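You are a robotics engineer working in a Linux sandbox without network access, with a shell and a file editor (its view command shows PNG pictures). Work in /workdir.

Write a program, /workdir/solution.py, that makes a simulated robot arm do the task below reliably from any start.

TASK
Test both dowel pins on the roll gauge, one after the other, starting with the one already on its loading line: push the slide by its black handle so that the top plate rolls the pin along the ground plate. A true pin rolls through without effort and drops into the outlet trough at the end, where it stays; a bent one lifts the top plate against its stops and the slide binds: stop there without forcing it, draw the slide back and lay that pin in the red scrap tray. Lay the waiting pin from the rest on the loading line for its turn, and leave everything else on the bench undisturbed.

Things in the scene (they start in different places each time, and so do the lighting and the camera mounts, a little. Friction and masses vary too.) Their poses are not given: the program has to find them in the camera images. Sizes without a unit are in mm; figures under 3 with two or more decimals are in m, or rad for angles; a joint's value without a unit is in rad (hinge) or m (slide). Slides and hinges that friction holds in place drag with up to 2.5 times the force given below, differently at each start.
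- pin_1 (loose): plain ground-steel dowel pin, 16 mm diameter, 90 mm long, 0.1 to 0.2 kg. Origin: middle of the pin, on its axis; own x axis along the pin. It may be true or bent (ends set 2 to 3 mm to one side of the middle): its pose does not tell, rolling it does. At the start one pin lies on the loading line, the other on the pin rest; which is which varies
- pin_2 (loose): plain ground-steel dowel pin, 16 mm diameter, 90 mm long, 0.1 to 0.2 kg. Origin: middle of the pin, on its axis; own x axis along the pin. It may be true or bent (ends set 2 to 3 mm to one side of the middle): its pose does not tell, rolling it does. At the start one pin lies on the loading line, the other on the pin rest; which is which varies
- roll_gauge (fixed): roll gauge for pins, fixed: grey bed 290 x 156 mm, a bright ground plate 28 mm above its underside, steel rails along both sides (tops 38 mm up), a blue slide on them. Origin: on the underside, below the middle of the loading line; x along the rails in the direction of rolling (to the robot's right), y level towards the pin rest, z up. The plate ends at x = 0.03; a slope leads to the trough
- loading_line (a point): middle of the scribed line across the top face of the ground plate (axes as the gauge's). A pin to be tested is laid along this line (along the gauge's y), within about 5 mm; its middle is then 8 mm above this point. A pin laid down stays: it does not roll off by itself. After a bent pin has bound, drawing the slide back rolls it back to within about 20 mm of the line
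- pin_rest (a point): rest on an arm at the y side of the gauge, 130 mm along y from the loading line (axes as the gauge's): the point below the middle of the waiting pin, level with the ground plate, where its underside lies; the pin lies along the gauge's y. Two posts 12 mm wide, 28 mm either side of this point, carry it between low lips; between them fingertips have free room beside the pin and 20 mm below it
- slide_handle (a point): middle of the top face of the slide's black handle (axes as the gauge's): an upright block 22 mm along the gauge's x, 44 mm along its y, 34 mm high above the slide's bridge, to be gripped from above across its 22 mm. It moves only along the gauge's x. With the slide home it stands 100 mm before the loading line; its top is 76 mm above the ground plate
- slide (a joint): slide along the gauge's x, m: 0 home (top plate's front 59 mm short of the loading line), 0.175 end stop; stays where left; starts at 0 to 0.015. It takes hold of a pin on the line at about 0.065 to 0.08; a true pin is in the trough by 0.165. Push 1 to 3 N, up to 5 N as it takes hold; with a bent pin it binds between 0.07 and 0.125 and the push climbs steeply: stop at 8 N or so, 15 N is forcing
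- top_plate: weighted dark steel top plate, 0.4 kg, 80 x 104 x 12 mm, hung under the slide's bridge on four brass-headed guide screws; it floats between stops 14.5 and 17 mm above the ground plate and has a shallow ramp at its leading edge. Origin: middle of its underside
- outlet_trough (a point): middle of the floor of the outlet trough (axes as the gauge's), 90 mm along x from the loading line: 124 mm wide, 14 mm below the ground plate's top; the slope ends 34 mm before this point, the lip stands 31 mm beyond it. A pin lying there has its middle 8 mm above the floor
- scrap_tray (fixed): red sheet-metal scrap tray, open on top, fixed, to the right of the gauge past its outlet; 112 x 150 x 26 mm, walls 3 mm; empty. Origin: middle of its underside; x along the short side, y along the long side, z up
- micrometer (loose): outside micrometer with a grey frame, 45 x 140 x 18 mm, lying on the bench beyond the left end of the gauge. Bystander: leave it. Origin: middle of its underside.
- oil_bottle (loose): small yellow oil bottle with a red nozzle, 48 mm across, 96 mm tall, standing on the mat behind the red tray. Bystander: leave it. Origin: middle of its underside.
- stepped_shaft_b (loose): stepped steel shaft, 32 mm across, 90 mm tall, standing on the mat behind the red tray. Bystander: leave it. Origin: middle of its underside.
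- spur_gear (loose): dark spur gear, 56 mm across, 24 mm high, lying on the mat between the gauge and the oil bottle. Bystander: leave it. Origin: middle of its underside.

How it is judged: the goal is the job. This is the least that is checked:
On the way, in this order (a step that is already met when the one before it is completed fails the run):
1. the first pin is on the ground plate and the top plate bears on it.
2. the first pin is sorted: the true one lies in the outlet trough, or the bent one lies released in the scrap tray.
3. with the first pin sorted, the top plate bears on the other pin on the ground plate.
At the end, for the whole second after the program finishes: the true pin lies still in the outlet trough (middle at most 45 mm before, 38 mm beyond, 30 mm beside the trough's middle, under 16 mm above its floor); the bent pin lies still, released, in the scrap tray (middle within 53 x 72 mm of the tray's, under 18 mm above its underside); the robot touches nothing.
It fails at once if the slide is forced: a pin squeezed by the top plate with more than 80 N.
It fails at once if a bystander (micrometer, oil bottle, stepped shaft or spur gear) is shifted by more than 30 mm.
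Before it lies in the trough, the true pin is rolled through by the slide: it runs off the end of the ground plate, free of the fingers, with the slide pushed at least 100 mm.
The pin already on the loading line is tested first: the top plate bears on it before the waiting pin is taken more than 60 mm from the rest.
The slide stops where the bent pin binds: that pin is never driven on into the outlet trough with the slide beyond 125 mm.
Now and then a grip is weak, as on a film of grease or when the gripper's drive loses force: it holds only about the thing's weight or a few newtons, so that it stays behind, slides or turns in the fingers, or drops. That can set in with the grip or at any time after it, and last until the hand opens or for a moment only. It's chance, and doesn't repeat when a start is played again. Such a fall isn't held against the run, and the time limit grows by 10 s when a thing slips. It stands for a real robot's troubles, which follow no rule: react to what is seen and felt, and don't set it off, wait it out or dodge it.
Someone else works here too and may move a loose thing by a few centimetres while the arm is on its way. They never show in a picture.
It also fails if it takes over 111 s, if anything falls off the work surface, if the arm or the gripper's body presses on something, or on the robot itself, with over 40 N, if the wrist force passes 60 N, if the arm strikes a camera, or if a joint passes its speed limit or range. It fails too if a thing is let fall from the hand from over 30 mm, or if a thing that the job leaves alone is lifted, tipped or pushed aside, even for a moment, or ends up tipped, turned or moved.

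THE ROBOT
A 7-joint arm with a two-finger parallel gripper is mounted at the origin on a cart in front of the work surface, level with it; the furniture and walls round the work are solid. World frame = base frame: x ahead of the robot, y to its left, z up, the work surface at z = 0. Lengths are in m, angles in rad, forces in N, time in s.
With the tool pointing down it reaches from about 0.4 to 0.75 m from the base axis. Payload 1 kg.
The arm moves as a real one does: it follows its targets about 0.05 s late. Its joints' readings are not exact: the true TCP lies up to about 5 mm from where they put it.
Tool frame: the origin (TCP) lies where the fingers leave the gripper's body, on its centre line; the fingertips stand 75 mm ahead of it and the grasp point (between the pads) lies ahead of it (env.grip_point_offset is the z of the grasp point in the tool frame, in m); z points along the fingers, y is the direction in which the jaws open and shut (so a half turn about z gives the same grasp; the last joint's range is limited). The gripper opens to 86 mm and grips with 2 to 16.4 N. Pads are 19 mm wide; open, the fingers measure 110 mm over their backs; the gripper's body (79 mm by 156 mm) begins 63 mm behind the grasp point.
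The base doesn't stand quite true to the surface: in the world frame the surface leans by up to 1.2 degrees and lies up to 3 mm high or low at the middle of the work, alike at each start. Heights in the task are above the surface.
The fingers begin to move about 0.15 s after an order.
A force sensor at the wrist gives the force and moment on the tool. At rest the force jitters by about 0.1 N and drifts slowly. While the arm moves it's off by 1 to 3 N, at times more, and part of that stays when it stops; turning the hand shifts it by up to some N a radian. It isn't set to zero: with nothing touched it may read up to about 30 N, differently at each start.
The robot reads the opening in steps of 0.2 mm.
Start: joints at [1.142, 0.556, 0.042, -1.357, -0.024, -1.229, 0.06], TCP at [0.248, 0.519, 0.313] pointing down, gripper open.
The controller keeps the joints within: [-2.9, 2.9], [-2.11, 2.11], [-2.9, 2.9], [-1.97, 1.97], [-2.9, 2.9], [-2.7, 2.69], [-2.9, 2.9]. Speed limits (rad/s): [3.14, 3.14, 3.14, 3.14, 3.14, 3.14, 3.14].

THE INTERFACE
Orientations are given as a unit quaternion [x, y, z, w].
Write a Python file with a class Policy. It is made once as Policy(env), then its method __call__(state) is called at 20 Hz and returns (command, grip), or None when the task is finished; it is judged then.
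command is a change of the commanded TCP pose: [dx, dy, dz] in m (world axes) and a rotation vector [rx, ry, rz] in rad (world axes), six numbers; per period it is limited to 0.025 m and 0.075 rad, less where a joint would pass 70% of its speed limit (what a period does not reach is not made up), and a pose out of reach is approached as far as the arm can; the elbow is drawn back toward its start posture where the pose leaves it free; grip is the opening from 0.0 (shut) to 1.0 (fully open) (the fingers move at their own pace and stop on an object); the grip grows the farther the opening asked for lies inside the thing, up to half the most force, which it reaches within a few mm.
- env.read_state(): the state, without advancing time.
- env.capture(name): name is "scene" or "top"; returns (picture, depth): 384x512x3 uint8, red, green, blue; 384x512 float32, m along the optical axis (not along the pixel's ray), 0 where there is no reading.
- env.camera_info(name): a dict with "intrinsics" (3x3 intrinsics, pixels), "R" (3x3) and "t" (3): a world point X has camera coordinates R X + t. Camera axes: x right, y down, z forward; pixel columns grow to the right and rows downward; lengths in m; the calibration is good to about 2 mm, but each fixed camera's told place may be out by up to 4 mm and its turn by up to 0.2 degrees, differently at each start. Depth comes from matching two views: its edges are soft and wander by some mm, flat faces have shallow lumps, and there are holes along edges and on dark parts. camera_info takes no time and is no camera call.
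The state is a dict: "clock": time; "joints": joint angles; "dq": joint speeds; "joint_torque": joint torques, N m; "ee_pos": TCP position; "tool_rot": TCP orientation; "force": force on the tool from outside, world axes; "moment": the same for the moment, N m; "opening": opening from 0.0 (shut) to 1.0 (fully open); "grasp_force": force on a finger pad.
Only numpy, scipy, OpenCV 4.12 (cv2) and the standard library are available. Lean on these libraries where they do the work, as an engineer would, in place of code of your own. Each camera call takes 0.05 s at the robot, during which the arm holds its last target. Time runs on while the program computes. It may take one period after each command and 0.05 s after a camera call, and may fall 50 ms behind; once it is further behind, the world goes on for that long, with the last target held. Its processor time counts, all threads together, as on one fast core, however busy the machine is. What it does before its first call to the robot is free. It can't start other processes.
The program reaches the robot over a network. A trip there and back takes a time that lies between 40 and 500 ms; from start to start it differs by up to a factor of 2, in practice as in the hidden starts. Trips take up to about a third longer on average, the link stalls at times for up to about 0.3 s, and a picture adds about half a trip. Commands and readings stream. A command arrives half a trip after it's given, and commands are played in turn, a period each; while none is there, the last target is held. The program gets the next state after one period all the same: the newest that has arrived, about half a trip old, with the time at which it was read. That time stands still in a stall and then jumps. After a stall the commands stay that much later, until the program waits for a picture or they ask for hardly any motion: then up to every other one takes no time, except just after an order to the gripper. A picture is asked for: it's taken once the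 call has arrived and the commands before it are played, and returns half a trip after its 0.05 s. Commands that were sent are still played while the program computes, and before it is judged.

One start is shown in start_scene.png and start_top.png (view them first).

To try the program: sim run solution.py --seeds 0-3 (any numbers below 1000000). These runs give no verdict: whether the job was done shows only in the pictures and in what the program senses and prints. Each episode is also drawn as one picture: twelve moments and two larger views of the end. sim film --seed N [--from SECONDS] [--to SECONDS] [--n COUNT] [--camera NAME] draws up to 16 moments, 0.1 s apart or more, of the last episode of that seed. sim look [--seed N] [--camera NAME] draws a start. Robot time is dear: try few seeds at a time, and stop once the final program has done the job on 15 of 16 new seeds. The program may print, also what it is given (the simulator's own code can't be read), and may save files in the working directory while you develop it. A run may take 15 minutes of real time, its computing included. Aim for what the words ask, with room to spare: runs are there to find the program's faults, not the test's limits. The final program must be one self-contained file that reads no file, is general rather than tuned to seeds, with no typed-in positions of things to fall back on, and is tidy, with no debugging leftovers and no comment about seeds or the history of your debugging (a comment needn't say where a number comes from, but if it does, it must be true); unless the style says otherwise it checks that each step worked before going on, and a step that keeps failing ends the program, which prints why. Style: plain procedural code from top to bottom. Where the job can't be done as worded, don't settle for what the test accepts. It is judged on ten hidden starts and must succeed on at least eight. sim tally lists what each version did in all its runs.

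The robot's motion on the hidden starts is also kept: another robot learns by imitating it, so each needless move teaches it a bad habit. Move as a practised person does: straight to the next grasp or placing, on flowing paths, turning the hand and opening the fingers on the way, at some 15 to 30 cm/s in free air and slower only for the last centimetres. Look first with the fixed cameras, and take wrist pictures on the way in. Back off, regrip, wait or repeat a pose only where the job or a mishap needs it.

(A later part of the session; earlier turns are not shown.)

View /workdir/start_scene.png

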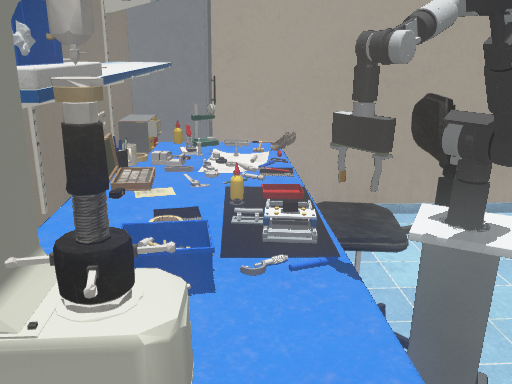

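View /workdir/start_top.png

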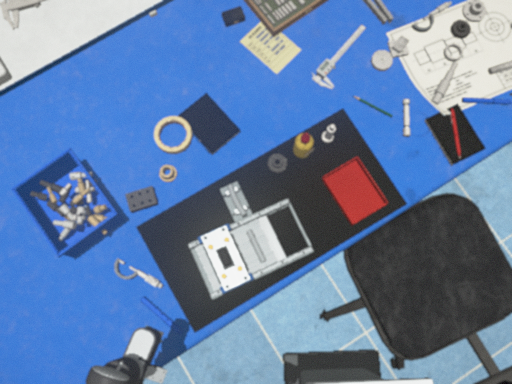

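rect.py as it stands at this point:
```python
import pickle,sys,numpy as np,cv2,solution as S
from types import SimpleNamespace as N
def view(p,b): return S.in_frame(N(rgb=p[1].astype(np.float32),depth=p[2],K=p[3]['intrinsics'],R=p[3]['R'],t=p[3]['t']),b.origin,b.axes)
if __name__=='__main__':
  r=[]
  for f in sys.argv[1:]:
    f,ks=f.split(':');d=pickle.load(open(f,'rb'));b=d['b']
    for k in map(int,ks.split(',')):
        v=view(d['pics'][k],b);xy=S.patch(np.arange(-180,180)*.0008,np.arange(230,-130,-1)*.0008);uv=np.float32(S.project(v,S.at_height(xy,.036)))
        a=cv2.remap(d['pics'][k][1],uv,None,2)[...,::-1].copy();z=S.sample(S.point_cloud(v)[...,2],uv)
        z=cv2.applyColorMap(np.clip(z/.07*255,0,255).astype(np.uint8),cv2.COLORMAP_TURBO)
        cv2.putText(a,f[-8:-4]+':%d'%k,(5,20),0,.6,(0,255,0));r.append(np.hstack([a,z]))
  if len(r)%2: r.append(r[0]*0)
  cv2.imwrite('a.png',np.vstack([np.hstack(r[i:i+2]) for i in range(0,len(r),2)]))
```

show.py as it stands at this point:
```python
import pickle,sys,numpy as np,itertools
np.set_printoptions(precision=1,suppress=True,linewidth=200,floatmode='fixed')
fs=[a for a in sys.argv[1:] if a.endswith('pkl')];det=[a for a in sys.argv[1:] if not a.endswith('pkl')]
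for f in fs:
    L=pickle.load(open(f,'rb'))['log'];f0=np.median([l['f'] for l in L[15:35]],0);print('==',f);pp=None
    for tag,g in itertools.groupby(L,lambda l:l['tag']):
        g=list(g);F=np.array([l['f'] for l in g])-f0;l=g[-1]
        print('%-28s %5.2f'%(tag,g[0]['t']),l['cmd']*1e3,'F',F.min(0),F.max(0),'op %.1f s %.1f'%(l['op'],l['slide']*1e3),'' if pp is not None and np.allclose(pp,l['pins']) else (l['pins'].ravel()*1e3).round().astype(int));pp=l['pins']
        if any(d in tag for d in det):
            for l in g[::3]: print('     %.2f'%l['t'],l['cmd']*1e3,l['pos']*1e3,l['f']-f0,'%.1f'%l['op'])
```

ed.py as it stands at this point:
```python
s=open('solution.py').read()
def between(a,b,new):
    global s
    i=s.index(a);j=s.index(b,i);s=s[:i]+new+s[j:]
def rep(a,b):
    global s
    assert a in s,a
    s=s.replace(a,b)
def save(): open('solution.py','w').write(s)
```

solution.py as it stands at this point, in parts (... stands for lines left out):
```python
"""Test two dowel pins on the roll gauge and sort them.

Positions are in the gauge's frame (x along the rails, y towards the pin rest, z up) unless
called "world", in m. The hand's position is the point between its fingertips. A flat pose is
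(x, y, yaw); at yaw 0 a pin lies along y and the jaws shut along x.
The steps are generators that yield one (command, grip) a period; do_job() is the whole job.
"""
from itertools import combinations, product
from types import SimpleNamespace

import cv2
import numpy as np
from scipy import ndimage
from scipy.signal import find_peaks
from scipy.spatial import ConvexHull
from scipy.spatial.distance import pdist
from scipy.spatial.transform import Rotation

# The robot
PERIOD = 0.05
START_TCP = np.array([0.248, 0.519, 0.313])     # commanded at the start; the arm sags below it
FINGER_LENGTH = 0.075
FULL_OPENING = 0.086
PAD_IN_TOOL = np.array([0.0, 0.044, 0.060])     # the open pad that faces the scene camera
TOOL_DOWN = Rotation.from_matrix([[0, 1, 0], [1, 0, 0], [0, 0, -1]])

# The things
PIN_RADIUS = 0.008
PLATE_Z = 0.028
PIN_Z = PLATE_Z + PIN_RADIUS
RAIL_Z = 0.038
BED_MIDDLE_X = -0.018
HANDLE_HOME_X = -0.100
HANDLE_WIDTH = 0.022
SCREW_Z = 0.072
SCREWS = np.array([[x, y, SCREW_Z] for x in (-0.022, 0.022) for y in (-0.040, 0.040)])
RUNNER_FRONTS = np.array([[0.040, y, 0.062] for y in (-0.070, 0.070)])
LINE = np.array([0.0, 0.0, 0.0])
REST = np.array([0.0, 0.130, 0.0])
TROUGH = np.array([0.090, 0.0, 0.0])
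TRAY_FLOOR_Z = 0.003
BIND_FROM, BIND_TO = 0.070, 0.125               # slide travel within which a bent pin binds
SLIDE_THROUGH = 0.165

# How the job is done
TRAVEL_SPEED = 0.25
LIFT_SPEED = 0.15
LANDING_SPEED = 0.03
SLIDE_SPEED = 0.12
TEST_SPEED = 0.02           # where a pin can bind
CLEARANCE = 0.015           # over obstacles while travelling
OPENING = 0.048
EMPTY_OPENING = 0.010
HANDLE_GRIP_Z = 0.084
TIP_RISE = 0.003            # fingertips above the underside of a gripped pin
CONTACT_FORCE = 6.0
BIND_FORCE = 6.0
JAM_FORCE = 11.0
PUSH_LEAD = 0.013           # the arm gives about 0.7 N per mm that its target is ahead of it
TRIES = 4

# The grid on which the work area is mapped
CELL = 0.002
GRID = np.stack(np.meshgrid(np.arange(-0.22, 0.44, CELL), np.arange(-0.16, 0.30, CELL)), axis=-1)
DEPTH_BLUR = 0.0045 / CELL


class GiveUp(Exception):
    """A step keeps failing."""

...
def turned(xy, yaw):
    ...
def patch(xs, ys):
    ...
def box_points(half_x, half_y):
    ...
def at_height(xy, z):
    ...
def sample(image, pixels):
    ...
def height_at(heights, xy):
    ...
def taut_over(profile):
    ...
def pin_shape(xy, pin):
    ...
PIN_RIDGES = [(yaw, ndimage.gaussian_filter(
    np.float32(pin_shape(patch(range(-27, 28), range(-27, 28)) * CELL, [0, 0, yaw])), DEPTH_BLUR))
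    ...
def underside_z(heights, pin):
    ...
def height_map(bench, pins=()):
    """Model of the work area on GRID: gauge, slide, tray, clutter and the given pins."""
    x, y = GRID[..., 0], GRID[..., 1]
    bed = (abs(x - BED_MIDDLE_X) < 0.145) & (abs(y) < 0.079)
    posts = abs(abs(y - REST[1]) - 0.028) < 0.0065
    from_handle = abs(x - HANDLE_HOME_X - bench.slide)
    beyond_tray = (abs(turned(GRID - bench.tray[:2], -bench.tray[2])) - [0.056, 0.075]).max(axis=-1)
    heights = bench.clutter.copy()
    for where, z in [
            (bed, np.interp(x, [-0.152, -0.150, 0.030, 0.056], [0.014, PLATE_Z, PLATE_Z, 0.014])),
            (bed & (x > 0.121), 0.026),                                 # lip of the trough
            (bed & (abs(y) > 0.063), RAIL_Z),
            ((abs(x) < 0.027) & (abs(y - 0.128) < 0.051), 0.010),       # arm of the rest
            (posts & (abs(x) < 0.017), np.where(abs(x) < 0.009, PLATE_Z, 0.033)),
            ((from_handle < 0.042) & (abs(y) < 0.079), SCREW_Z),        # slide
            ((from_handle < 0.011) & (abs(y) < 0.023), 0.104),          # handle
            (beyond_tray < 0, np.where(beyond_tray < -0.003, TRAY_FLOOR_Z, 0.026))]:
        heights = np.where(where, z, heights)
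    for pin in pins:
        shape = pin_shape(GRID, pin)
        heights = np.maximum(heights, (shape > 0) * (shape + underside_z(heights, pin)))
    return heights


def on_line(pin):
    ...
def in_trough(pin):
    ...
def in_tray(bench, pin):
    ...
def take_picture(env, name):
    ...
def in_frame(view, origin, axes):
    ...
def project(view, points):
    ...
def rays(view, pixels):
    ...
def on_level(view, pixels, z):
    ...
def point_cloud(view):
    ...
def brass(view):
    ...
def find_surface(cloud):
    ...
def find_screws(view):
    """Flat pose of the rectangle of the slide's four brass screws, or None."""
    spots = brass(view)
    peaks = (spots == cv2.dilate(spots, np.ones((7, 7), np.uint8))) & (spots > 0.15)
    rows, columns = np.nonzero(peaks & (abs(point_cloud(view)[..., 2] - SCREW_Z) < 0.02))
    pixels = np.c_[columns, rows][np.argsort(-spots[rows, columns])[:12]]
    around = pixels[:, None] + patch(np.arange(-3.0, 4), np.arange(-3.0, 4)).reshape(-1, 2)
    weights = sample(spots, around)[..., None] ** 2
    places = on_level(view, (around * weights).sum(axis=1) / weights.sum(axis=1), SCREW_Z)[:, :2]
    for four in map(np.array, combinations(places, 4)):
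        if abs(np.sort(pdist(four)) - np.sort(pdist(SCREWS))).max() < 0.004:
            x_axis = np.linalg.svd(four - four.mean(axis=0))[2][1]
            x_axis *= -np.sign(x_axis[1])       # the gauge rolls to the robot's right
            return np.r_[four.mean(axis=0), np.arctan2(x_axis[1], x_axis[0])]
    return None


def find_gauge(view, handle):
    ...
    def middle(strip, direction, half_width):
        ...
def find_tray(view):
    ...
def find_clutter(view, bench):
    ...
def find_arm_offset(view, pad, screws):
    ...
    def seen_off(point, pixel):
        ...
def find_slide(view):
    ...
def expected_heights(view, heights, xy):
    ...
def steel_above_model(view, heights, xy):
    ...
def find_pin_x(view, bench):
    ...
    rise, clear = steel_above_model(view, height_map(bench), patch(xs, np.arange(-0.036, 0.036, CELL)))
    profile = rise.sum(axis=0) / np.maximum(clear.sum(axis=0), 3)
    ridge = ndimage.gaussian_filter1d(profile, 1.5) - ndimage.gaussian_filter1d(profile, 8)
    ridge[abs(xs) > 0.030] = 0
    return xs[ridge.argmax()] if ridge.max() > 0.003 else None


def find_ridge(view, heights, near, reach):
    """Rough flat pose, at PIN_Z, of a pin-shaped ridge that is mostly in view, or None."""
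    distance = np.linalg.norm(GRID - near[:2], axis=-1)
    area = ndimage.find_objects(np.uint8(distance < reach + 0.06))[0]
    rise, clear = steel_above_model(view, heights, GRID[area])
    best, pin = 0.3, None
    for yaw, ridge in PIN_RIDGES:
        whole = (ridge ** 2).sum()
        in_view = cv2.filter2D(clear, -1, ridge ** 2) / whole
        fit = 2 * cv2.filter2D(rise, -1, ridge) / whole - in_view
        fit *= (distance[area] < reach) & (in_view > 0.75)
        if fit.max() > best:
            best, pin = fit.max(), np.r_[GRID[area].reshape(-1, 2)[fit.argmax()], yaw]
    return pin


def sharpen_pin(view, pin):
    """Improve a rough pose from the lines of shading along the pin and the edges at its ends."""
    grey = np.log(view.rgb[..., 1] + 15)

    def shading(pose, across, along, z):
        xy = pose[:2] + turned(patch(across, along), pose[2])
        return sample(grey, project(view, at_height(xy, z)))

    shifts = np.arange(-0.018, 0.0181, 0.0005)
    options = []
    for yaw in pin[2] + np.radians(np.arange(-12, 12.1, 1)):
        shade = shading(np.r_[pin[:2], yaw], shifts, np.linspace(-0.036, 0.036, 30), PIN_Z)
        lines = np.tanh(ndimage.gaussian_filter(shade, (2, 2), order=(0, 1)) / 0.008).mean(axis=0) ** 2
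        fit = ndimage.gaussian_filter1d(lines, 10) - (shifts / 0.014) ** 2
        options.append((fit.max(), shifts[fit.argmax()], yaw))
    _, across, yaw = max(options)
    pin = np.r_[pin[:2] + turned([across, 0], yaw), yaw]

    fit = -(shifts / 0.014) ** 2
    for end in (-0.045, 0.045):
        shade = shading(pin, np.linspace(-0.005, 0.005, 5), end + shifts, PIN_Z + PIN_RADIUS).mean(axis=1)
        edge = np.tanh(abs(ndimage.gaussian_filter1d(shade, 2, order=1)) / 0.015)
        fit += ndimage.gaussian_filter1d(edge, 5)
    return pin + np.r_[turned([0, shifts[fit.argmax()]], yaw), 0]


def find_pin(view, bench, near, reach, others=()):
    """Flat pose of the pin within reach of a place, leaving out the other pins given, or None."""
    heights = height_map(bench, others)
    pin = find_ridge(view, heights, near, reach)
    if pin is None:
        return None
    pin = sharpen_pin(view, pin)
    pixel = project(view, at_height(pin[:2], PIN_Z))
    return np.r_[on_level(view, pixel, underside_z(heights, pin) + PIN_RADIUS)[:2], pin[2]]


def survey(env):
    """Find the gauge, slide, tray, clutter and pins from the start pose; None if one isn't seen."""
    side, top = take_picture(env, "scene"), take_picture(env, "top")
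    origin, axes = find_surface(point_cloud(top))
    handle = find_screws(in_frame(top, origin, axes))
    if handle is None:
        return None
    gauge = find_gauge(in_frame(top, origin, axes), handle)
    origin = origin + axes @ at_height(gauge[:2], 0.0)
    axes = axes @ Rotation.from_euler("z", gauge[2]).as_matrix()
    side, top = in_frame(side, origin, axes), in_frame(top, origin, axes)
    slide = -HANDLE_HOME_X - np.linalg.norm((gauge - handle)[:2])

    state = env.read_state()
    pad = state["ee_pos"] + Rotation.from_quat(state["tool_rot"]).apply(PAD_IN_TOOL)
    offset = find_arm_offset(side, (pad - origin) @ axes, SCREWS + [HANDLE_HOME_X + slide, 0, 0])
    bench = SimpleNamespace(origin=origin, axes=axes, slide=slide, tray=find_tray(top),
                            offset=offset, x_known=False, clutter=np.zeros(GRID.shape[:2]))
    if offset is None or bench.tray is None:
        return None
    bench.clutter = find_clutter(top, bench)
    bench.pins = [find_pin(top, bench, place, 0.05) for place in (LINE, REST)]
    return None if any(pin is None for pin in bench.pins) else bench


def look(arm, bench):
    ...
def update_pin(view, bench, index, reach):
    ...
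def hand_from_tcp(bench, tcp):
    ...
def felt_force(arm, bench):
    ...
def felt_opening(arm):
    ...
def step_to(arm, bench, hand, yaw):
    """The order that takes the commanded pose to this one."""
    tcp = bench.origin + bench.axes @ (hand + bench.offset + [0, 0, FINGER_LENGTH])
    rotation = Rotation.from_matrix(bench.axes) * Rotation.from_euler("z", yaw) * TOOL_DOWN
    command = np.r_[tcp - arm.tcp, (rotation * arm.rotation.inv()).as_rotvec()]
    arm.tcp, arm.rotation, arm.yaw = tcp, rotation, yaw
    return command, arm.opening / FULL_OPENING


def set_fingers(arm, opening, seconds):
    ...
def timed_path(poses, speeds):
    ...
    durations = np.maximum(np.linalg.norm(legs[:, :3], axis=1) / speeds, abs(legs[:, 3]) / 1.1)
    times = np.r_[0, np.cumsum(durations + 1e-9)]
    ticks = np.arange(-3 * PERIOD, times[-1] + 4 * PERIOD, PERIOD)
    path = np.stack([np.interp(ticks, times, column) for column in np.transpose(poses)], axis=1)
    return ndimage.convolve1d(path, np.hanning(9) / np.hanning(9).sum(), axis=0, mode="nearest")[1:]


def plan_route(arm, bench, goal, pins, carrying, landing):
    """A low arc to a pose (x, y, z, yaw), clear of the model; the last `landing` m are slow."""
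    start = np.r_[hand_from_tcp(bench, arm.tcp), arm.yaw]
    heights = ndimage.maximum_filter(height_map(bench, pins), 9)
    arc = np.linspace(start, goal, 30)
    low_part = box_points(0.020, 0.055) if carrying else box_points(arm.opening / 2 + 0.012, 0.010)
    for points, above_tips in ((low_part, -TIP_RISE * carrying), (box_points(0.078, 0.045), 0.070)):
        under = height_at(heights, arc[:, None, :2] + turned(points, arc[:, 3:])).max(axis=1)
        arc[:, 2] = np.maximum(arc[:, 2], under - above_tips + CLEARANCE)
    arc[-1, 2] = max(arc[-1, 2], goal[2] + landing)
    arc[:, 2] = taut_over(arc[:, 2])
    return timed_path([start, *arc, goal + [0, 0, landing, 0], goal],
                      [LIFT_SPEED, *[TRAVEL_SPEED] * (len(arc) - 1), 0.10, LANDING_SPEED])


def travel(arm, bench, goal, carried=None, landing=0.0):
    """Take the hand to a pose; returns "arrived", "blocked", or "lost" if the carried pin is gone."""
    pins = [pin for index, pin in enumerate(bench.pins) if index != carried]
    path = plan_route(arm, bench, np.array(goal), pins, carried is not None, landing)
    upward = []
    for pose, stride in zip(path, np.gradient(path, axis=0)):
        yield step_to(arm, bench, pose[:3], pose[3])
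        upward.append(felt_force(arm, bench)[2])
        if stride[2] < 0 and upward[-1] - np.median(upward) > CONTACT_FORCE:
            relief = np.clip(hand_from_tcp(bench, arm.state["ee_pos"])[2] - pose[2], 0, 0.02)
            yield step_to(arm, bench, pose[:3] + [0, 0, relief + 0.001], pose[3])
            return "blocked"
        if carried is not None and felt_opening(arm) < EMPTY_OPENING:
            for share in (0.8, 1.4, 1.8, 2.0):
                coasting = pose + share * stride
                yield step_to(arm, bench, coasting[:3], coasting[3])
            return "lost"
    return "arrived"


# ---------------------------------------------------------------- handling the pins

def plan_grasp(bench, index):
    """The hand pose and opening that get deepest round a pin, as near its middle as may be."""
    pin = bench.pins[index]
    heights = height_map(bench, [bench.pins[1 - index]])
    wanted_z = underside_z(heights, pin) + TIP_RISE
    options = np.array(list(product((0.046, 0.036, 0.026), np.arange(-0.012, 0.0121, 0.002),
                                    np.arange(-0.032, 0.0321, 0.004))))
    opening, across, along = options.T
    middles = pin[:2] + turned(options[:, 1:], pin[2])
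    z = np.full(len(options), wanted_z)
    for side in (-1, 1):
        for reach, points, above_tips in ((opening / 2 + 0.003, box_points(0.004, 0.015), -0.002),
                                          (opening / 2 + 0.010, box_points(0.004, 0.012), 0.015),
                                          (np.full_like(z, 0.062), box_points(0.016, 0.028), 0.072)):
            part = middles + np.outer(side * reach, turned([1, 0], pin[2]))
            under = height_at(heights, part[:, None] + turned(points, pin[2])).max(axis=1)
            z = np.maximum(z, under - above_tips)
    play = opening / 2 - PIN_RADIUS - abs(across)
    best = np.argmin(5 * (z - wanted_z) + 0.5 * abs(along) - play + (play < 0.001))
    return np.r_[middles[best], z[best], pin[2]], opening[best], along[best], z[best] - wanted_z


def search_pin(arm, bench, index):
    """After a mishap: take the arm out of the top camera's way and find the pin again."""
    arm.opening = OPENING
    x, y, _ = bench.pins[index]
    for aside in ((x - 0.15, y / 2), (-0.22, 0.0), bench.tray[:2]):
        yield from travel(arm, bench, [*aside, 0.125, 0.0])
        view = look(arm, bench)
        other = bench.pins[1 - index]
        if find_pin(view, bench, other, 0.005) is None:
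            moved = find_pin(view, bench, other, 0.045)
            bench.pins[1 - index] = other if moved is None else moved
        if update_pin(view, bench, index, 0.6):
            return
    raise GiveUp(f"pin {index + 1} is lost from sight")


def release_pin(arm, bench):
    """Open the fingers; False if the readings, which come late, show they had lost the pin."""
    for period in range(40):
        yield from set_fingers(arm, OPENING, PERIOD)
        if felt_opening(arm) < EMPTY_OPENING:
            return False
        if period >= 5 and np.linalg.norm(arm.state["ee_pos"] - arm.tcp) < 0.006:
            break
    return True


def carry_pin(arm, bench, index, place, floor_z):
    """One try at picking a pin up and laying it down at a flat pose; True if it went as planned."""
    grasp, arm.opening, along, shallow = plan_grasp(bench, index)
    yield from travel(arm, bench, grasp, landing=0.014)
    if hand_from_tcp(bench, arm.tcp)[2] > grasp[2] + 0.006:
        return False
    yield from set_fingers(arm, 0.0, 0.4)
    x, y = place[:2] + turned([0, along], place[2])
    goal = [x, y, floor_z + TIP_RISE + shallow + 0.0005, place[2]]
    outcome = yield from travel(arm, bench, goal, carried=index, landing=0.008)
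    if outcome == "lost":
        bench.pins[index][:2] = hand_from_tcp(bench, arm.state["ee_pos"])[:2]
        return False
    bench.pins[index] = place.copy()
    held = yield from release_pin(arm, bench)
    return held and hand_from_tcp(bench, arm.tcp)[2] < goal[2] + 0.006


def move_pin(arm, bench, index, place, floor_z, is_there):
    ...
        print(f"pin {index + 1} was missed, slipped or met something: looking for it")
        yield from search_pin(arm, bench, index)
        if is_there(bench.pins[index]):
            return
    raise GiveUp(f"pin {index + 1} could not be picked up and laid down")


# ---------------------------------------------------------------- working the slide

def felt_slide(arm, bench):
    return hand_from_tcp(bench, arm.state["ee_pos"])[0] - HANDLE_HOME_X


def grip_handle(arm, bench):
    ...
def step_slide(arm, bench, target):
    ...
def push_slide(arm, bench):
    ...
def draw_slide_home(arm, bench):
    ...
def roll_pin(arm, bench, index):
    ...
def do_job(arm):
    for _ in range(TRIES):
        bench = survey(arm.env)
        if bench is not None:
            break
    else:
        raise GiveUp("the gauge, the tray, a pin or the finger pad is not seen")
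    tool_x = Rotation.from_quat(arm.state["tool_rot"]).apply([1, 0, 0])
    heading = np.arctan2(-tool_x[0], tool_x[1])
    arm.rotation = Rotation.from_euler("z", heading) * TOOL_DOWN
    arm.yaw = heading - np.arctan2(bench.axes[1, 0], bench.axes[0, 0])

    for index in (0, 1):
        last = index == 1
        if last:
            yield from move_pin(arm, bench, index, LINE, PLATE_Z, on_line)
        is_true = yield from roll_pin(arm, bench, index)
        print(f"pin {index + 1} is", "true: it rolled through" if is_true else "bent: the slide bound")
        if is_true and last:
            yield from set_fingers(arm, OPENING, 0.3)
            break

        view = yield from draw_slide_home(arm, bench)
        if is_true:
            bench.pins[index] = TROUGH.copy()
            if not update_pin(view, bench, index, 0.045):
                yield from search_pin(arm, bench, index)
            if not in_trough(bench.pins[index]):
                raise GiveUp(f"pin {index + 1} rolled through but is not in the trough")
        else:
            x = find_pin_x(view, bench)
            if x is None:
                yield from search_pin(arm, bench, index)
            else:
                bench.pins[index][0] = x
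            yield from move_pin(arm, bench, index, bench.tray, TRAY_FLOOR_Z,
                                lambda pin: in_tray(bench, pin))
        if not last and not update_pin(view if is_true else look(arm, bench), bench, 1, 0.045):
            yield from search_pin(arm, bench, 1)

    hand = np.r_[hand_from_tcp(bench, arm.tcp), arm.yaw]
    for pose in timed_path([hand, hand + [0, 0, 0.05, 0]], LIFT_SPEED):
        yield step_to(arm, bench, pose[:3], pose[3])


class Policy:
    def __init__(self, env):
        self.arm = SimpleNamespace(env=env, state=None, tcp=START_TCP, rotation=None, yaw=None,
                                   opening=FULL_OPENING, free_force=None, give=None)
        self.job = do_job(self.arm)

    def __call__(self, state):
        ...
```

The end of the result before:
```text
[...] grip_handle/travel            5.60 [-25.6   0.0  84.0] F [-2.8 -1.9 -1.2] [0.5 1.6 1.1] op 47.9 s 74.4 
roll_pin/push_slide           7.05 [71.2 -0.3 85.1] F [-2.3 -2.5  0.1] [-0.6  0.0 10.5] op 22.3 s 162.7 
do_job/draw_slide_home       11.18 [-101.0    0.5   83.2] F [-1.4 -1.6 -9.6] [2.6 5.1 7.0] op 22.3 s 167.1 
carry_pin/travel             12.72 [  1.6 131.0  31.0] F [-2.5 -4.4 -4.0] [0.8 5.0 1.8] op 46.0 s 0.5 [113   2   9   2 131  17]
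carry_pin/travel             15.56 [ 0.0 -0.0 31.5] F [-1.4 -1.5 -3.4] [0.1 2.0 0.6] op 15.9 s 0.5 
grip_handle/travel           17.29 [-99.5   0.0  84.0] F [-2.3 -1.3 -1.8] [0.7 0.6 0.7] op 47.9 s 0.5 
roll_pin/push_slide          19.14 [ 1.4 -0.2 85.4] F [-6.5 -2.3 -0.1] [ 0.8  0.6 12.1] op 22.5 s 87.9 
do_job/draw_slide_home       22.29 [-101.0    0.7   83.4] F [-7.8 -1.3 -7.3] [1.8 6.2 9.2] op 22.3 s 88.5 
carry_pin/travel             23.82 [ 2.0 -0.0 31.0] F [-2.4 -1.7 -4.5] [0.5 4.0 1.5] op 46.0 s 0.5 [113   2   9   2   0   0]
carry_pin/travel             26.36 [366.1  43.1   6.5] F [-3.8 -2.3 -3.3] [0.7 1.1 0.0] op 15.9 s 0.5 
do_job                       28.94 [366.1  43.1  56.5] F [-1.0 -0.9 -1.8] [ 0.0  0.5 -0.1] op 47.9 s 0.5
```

```bash
cd /workdir; sim film --seed 9 --from 9.5 --to 18.8 --n 16 --camera top; sim film --seed 4 --from 25 --to 35.9 --n 12 --camera top; python3 rect.py data/r_16743078.pkl:5,6,7,8 data/r_16680076.pkl:4,5; python3 show.py data/r_16743078.pkl carry_pin | sed -n '/^carry_pin.travel  *14/,/^search/p' | cut -c1-110 | tail -22
```

View /workdir/a.png

```text
picture: /workdir/pics/part_0_9.png
picture: /workdir/pics/part_1_4.png
     16.02 [-23.1   6.4 106.1] [-120.7    3.6  119.1] [ 0.0  0.4 -0.5] 46.0
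     16.18 [10.9  7.4 90.3] [-83.0   5.3 118.0] [ 0.2  0.0 -0.5] 46.0
     16.35 [44.9  8.5 74.5] [-40.6   7.5 111.3] [0.2 0.4 0.8] 46.0
     16.50 [78.6  9.6 58.6] [ -6.9   9.7 101.0] [-0.1  1.1  0.6] 46.0
     16.63 [103.3  10.4  43.1] [23.2 10.4 86.4] [-0.1 -0.4 -0.3] 46.0
     16.78 [107.9  10.6  31.2] [57.2 12.0 70.6] [-0.6 -0.3  0.0] 46.0
     16.95 [107.9  10.6  25.6] [93.9 13.3 53.0] [ 1.1  0.3 -0.1] 46.0
     17.10 [107.9  10.6  21.1] [107.9  12.2  37.0] [ 1.2  0.7 -0.4] 46.0
     17.25 [107.9  10.6  17.7] [106.3  11.4  28.0] [-0.4  0.9 -0.1] 46.0
     17.40 [107.9  10.6  17.0] [108.9  11.2  24.0] [-0.0  0.2  0.1] 46.0
carry_pin/set_fingers        17.45 [107.9  10.6  17.0] F [-0.2  0.2 -0.9] [ 0.3  0.5 -0.1] op 46.0 s -0.5 
     17.45 [107.9  10.6  17.0] [108.3  11.1  22.3] [-0.2  0.3 -0.4] 46.0
     17.55 [107.9  10.6  17.0] [108.6  10.7  19.3] [ 0.3  0.2 -0.1] 46.0
     17.72 [107.9  10.6  17.0] [108.3  10.4  17.3] [ 0.1  0.5 -0.6] 46.0
carry_pin/travel             17.85 [192.8  14.0  53.8] F [ -1.9   0.1 -11.3] [11.2  5.9  0.3] op 0.4 s -0.5 
     17.85 [107.9  10.6  17.3] [108.1  10.4  17.4] [ 0.2  0.4 -0.3] 43.9
     17.99 [107.9  10.6  26.0] [115.0  10.4  17.5] [ 3.8  2.6 -4.4] 24.3
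     18.13 [110.0  10.7  45.8] [114.9  10.4  17.5] [ 5.5  2.1 -3.9] 24.4
     18.27 [131.3  11.5  55.4] [114.8  10.3  17.6] [  8.4   5.9 -10.6] 24.4
     18.43 [167.8  13.0  55.0] [110.7   5.1  33.7] [-1.9  0.1 -0.1] 11.1
     18.59 [190.3  13.9  54.0] [121.3   9.5  52.7] [-0.6  1.5  0.3] 0.4
search_pin/travel            18.68 [ -3.8   5.0 125.0] F [-1.1 -0.2 -1.4] [1.8 1.4 0.5] op 47.9 s -0.5 [146  1
```

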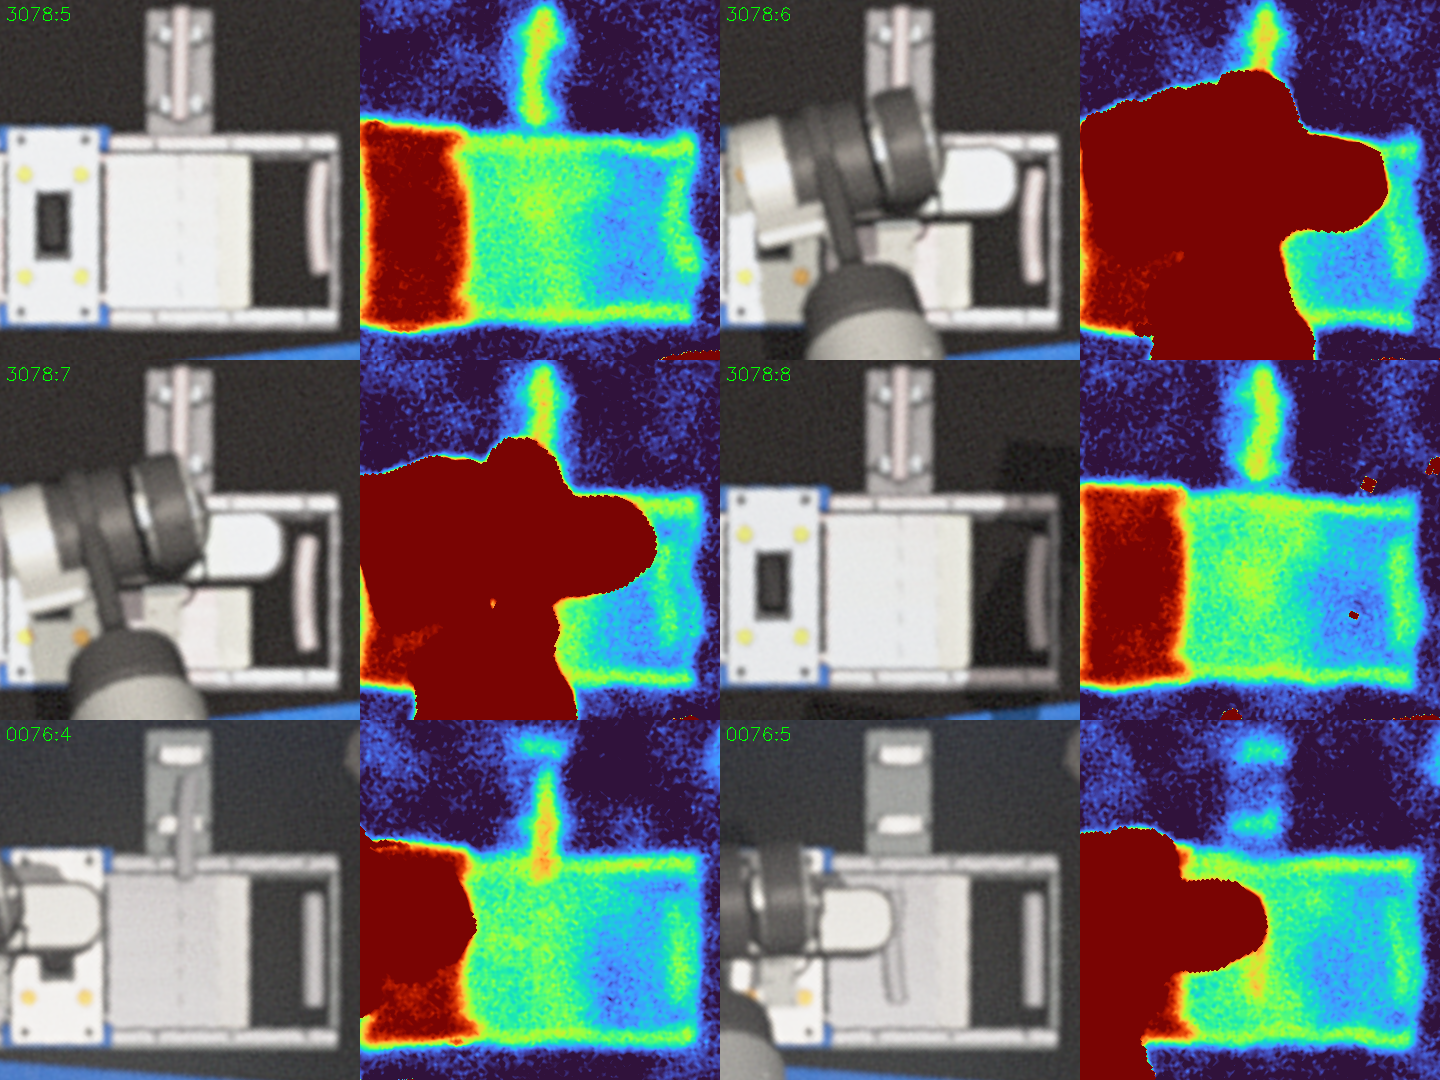

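View /workdir/pics/part_0_9.png

View /workdir/pics/part_1_4.png

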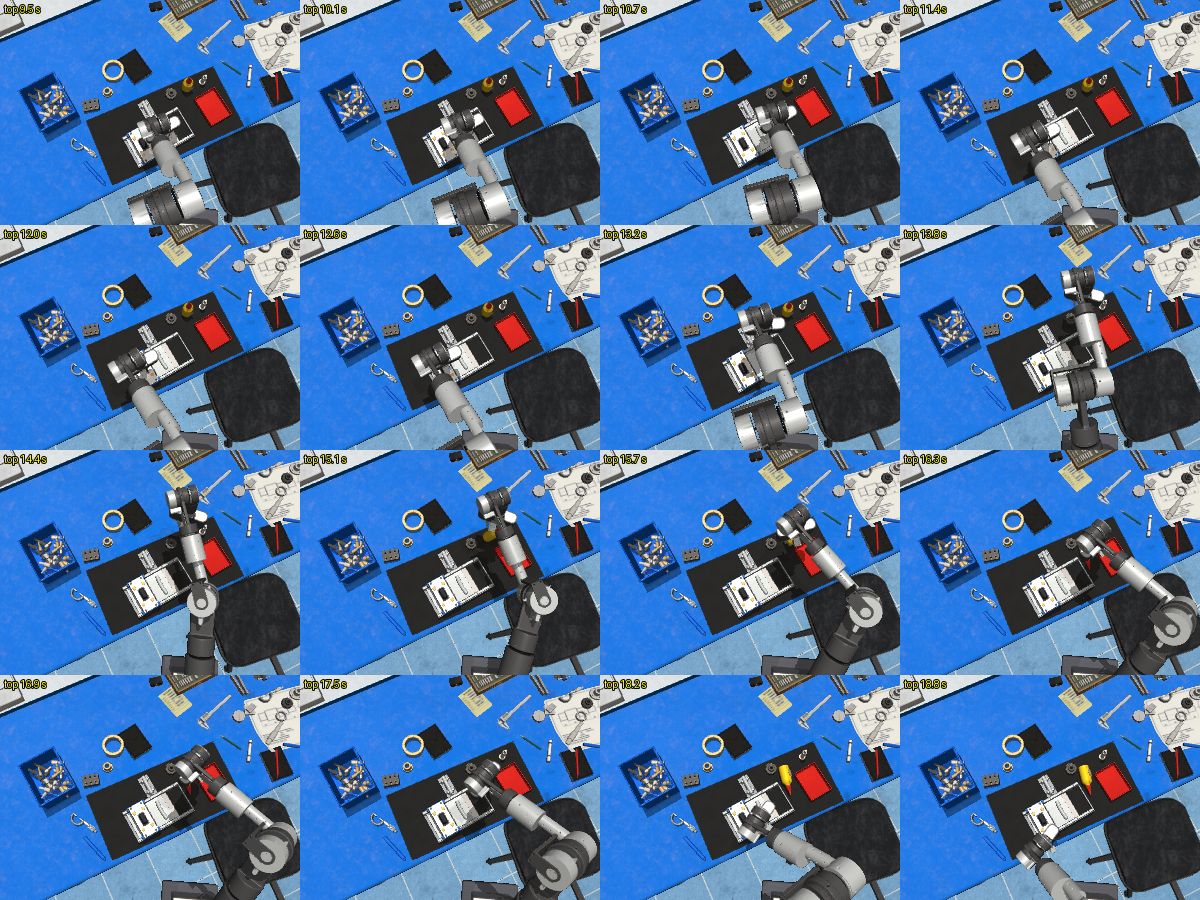

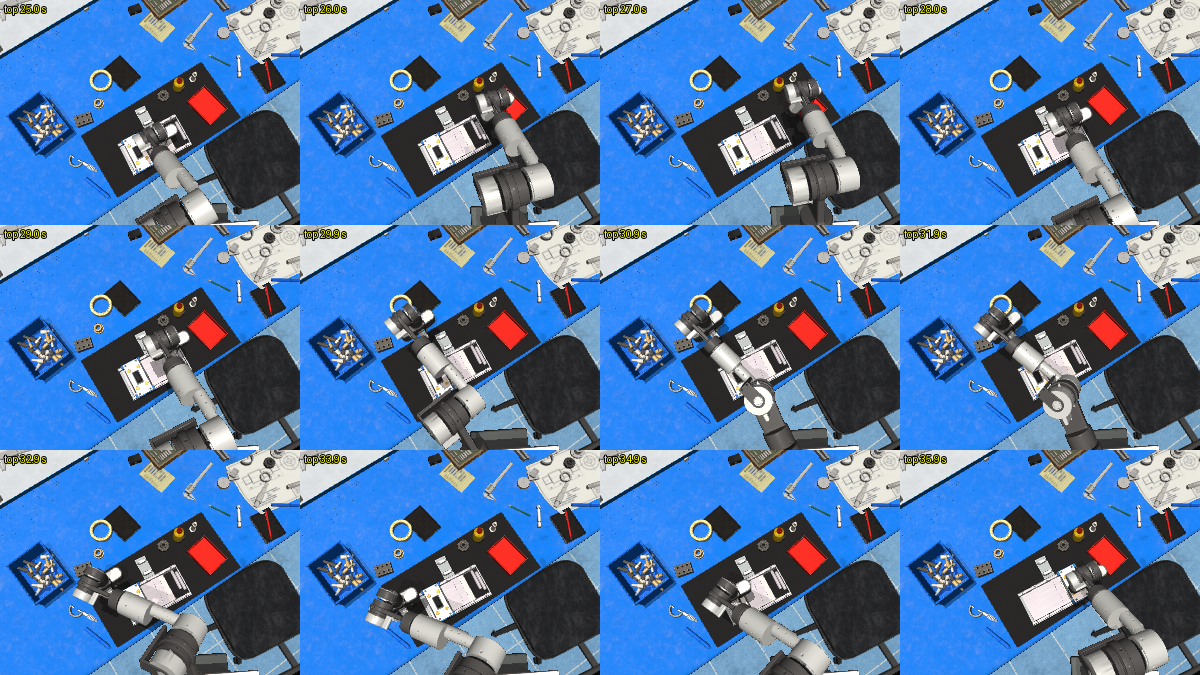

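```bash
cd /workdir; python3 - <<'E'
from ed import *
rep("np.arange(-0.22, 0.44, CELL), np.arange(-0.16, 0.30, CELL)","np.arange(-0.22, 0.50, CELL), np.arange(-0.18, 0.28, CELL)")
rep("FULL_OPENING = 0.086\n","FULL_OPENING = 0.086\nREACH = 0.38, 0.77\n")
rep("(bed & (x > 0.121), 0.026), ","(bed & (x > 0.119), 0.032), ")
rep("TRAY_FLOOR_Z = 0.003\n","TROUGH_Z = 0.014\nTROUGH_HALF_WIDTH = 0.062\nTRAY_FLOOR_Z = 0.003\n")
rep("[0.014, PLATE_Z, PLATE_Z, 0.014]","[TROUGH_Z, PLATE_Z, PLATE_Z, TROUGH_Z]")
rep("abs(y) > 0.063","abs(y) > TROUGH_HALF_WIDTH")
between("def find_ridge(","def sharpen_pin(",'''def find_ridge(view, heights, allowed):
    """Rough flat pose, at PIN_Z, of a pin-shaped ridge centred in an allowed cell, or None."""
    if not allowed.any():
        return None
    area = ndimage.find_objects(cv2.dilate(np.uint8(allowed), np.ones((61, 61), np.uint8)))[0]
    rise, clear = steel_above_model(view, heights, GRID[area])
    rise = np.minimum(rise, 0.010)      # height must not make up for a lack of length
    best, pin = 0.4, None
    for yaw, ridge in PIN_RIDGES:
        whole = (ridge ** 2).sum()
        in_view = cv2.filter2D(clear, -1, ridge ** 2) / whole
        fit = 2 * cv2.filter2D(rise, -1, ridge) / whole - in_view
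        fit *= allowed[area] & (in_view > 0.7)
        if fit.max() > best:
            best, pin = fit.max(), np.r_[GRID[area].reshape(-1, 2)[fit.argmax()], yaw]
    return pin


''')
rep("find_ridge(view, heights, near, reach)\n","find_ridge(view, heights, bench.free & (np.linalg.norm(GRID - near[:2], axis=-1) < reach))\n")
rep("    bench.clutter = find_clutter(top, bench)\n",'''    bench.clutter = find_clutter(top, bench)
    from_base = np.linalg.norm(origin[:2] + GRID @ axes[:2, :2].T, axis=-1)
    bench.free = ((from_base > REACH[0]) & (from_base < REACH[1])      # where a pin can be picked up
                  & np.pad(np.ones(np.array(GRID.shape[:2]) - 60, bool), 30)
                  & (ndimage.maximum_filter(bench.clutter, 21) < 0.015))
''')
between("def travel(","# ---------------------------------------------------------------- handling",'''def travel(arm, bench, goal, carried=None, landing=0.0, landing_speed=LANDING_SPEED):
    """Take the hand to a pose; returns "arrived", "blocked", or "lost" if the carried pin is gone."""
    path = plan_route(arm, bench, np.array(goal), carried, landing, landing_speed)
    forces = []
    for pose, stride in zip(path, np.gradient(path, axis=0)):
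        yield step_to(arm, bench, pose[:3], pose[3])
        forces.append(felt_force(arm, bench))
        force = forces[-1] - np.median(forces, axis=0)
        if (stride[2] < 0 and force[2] > CONTACT_FORCE) or np.linalg.norm(force) > KNOCK_FORCE:
            relief = np.clip(hand_from_tcp(bench, arm.state["ee_pos"]) - pose[:3], -0.012, 0.012)
            yield step_to(arm, bench, pose[:3] + relief, pose[3])
            return "blocked"
        if carried is not None and felt_opening(arm) < EMPTY_OPENING:
            for share in (0.8, 1.4, 1.8, 2.0):
                coasting = pose + share * stride * [1, 1, 0, 1]
                yield step_to(arm, bench, coasting[:3], coasting[3])
            return "lost"
    return "arrived"


def shift_hand(arm, bench, shift, speed):
    start = np.r_[hand_from_tcp(bench, arm.tcp), arm.yaw]
    for pose in timed_path([start, start + [*shift, 0]], speed):
        yield step_to(arm, bench, pose[:3], pose[3])


''')
rep("def plan_route(arm, bench, goal, pins, carrying, landing):","def plan_route(arm, bench, goal, carried, landing, landing_speed):")
rep("    heights = ndimage.maximum_filter(height_map(bench, pins), 9)\n","    carrying = carried is not None\n    pins = [pin for index, pin in enumerate(bench.pins) if index != carried]\n    heights = ndimage.maximum_filter(height_map(bench, pins), 9)\n")
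rep("0.10, LANDING_SPEED])","0.10, landing_speed])")
rep("LANDING_SPEED = 0.03\n","LANDING_SPEED = 0.03\nFEELING_SPEED = 0.012       # where the fingers have little room\n")
rep("CONTACT_FORCE = 6.0\n","CONTACT_FORCE = 6.0\nKNOCK_FORCE = 22.0\n")
between("    hand = np.r_[hand_from_tcp(bench, arm.tcp), arm.yaw]\n    for pose in timed_path([hand, hand","class Policy","    yield from shift_hand(arm, bench, [0, 0, 0.05], LIFT_SPEED)\n\n\n")
rep('''    arm.tcp, arm.rotation, arm.yaw = tcp, rotation, yaw
''','''    arm.tcp, arm.rotation, arm.yaw = tcp, rotation, yaw
    arm.recent.append(tcp)
    if np.linalg.norm(arm.state["ee_pos"] - arm.recent, axis=1).min() > 0.035:
        raise GiveUp("the arm doesn't follow its targets")
''')
rep("give=None)","give=None,\n                                   recent=deque(maxlen=60))")
rep("from itertools","from collections import deque\nfrom itertools")
between("def plan_grasp(","def release_pin(",'''def plan_grasp(bench, index):
    """The grasp that gets deepest round a pin, near its middle and with play beside the pads.

    It lies `along` the pin from its middle and is `shallow` by what obstacles keep it up.
    """
    pin = bench.pins[index]
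    heights = height_map(bench, [bench.pins[1 - index]])
    wanted_z = underside_z(heights, pin) + TIP_RISE
    shifts = patch(np.arange(-6, 7) * 0.002, np.arange(-8, 9) * 0.004).reshape(-1, 2)
    middles = pin[:2] + turned(shifts, pin[2])
    grasps = []
    for opening in (0.046, 0.036, 0.026):
        z = np.full(len(shifts), wanted_z)
        for points, above_tips in ((box_points(opening / 2 + 0.007, 0.015), -0.002),
                                   (box_points(opening / 2 + 0.014, 0.012), 0.020),
                                   (box_points(0.078, 0.028), 0.072)):
            under = height_at(heights, middles[:, None] + turned(points, pin[2])).max(axis=1)
            z = np.maximum(z, under - above_tips)
        play = opening / 2 - PIN_RADIUS - abs(shifts[:, 0])
        cost = 5 * (z - wanted_z) + 0.5 * abs(shifts[:, 1]) - play + (play < 0.002)
        best = cost.argmin()
        grasps.append(SimpleNamespace(cost=cost[best], pose=np.r_[middles[best], z[best], pin[2]],
                                      opening=opening, along=shifts[best, 1], shallow=z[best] - wanted_z))
    return min(grasps, key=lambda grasp: grasp.cost)


def search_pin(arm, bench, index):
    """After a mishap: take the arm out of the top camera's way and find the pin again."""
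    hand = hand_from_tcp(bench, arm.tcp)
    for x, y in sorted([(HANDLE_HOME_X - 0.08, 0.0), (0.30, 0.0)], key=lambda p: abs(p[0] - hand[0])):
        yield from travel(arm, bench, [x, y, 0.125, 0.0])
        view = look(arm, bench)
        if find_pin(view, bench, bench.pins[1 - index], 0.008) is None:
            update_pin(view, bench, 1 - index, 0.045)
        if update_pin(view, bench, index, np.inf):
            return
    raise GiveUp(f"pin {index + 1} is not seen anywhere it could be picked up")


def unwedge_pin(arm, bench, index):
    """Swing one end of a pin in the trough clear of the lip, or of the other pin.

    The shut fingers press on that end, holding the pin against the opposite rail, and drag it.
    """
    x, y, yaw = bench.pins[index]
    side = 1.0 if y < 0 else -1.0
    end = np.array([x, y]) + turned([0, side * 0.045], yaw)
    gap = [end[0] - 0.007, (end[1] + side * TROUGH_HALF_WIDTH) / 2, TROUGH_Z + 0.004, np.pi / 2]
    arm.opening = 0.0
    if (yield from travel(arm, bench, gap, landing=0.022, landing_speed=FEELING_SPEED)) != "arrived":
        return
    hand, free_force = hand_from_tcp(bench, arm.tcp), felt_force(arm, bench)
    while side * (felt_force(arm, bench) - free_force)[1] < 4.0 and side * hand[1] > 0.030:
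        hand[1] -= side * FEELING_SPEED * PERIOD
        yield step_to(arm, bench, hand, arm.yaw)
    yield from shift_hand(arm, bench, [-0.032, 0, 0.002], 0.04)
    yield from shift_hand(arm, bench, [0, side * 0.008, 0], 0.04)


''')
between("def carry_pin(","# ---------------------------------------------------------------- working",'''def carry_pin(arm, bench, index, grasp, landing_speed, place, floor_z):
    """One try at picking a pin up and laying it down at a flat pose; True if it went as planned."""
    arm.opening = grasp.opening
    yield from travel(arm, bench, grasp.pose, landing=0.015, landing_speed=landing_speed)
    if hand_from_tcp(bench, arm.tcp)[2] > grasp.pose[2] + 0.005:
        return False
    yield from set_fingers(arm, 0.0, 0.4)
    x, y = place[:2] + turned([0, grasp.along], place[2])
    goal = [x, y, floor_z + TIP_RISE + grasp.shallow + 0.0005, place[2]]
    if (yield from travel(arm, bench, goal, carried=index, landing=0.008)) == "lost":
        arm.opening = OPENING
        return False
    bench.pins[index] = place.copy()
    held = yield from release_pin(arm)
    return held and hand_from_tcp(bench, arm.tcp)[2] < goal[2] + 0.006


def move_pin(arm, bench, index, place, floor_z, is_there):
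    """Lay a pin at a place, picking it up again if it is missed or slips."""
    for attempt in range(TRIES + 2):
        grasp = plan_grasp(bench, index)
        speed = FEELING_SPEED if attempt and grasp.cost > -0.012 else LANDING_SPEED
        if grasp.shallow > 0.004 and in_trough(bench.pins[index]):
            print(f"pin {index + 1} is wedged in the trough: freeing it")
            yield from unwedge_pin(arm, bench, index)
        elif (yield from carry_pin(arm, bench, index, grasp, speed, place, floor_z)):
            return
        else:
            print(f"pin {index + 1} was missed, slipped or met something: looking for it")
        yield from search_pin(arm, bench, index)
        if is_there(bench.pins[index]):
            return
    raise GiveUp(f"pin {index + 1} could not be picked up and laid down")


''')
rep("speed = FEELING_SPEED if attempt and grasp.cost > -0.012 else LANDING_SPEED","speed = FEELING_SPEED if attempt else LANDING_SPEED")
rep("def release_pin(arm, bench):","def release_pin(arm):")
rep("combinations, product","combinations")
save()
E
cat > off5.py <<'E'
from rect import *
import glob,time
np.set_printoptions(precision=0,suppress=True,linewidth=200)
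exec(open('solution.py').read().replace("best, pin = 0.4,","best, pin = 0.0,").replace("    return pin\n\n\ndef sharpen","    global B;B=best;return pin\n\n\ndef sharpen"),S.__dict__)
class Env:
    def __init__(s,P): s.P={p[0]:p for p in P[:2]}
    def capture(s,n): return s.P[n][1:3]
    def camera_info(s,n): return s.P[n][3]
    def read_state(s): return s.P['top'][4]
for f in sys.argv[1:]:
    d=pickle.load(open(f,'rb'));b=S.survey(Env(d['pics']));out=[]
    for k,p in enumerate(d['pics'][:9]):
        if p[0]!='top' or k in(2,): continue
        v=view(p,b);b.slide=S.find_slide(v) or 0;o=[];t=''
        for i in range(3):
            q=S.find_pin(v,b,S.LINE,9,o)
            if q is None: break
            t+=' %.2f@%d,%d'%(S.B,q[0]*1e3,q[1]*1e3);o.append(q)
            if S.B<.4: break
        out.append(t)
    print(f[-8:-4],' |'.join(out))
v=view(d['pics'][0],b);zs=np.arange(10,46,2)*.001
print(zs*1e3);print(S.sample(v.rgb[...,1],S.project(v,np.array([[[.121,y,z] for y in(-.05,-.045,.045,.05)] for z in zs])+b.offset*0)).T)
t=time.process_time();S.plan_grasp(b,1);print(time.process_time()-t)
E
python3 off5.py data/r_*.pkl old/r_16*.pkl
```

```text
0076  1.00@0,132 0.65@-2,3 | 0.83@0,132 0.57@107,1 | 0.81@1,100 0.62@107,0 | 0.46@107,0 0.08@1,-20 | 0.60@107,1
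3078  1.02@0,133 0.83@-4,2 | 1.03@0,132 0.82@-4,3 | 0.75@0,135 | 0.94@-2,133 0.66@107,10 | 0.45@2,157 0.41@108,4 | 0.67@101,-1 0.66@0,135 | 0.96@0,133 0.56@107,0
5129  0.87@8,2 0.81@0,129 | 0.68@-1,132 | 0.90@1,131 0.25@108,2 | 0.91@3,0 0.32@109,2 | 0.87@3,1 0.57@110,1
9524  0.92@1,130 0.84@4,2 | 1.01@1,129 0.26@10,1 | 0.89@2,130 | 0.38@260,-13
3801  1.02@0,133 0.83@-4,2 | 0.95@0,133 0.81@-2,2 | 0.85@0,133 0.16@17,23 | 0.86@0,-1 0.70@376,22
4042  0.95@0,133 0.80@1,0 0.10@-160,-30 | 0.91@0,133 0.27@5,-2 | 0.92@0,133 | 0.67@259,17 0.29@4,-3
8984  0.97@-1,131 0.72@1,0 | 0.98@-2,132 0.46@108,0 | 0.61@4,0 0.27@108,0 | 0.48@108,0 0.42@0,-1
5460  0.91@1,0 0.91@0,130 | 0.88@0,130 0.63@108,-2 | 0.60@109,-2 0.53@-3,-3 | 0.67@110,-2 0.59@2,-1
9783  0.93@-5,0 0.81@0,130 | 0.88@0,130 0.31@2,-1 | 0.84@0,131 | 0.67@259,35 0.31@6,-3
[10. 12. 14. 16. 18. 20. 22. 24. 26. 28. 30. 32. 34. 36. 38. 40. 42. 44.]
[[215. 170. 165. 168. 152. 137. 127. 119. 120. 121. 122. 139. 170. 147.  97.  82.  73.  74.]
 [220. 218. 181. 139. 112.  92. 107. 117. 119. 121. 121. 138. 166. 142.  97.  83.  73.  74.]
 [231. 223. 217. 171. 114. 117. 126. 123. 121. 121. 122. 122. 120. 115. 101.  81.  73.  71.]
 [246. 242. 237. 180. 111. 115. 124. 123. 122. 122. 121. 118. 115. 114. 100.  79.  73.  71.]]
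0.04266645999999952
```

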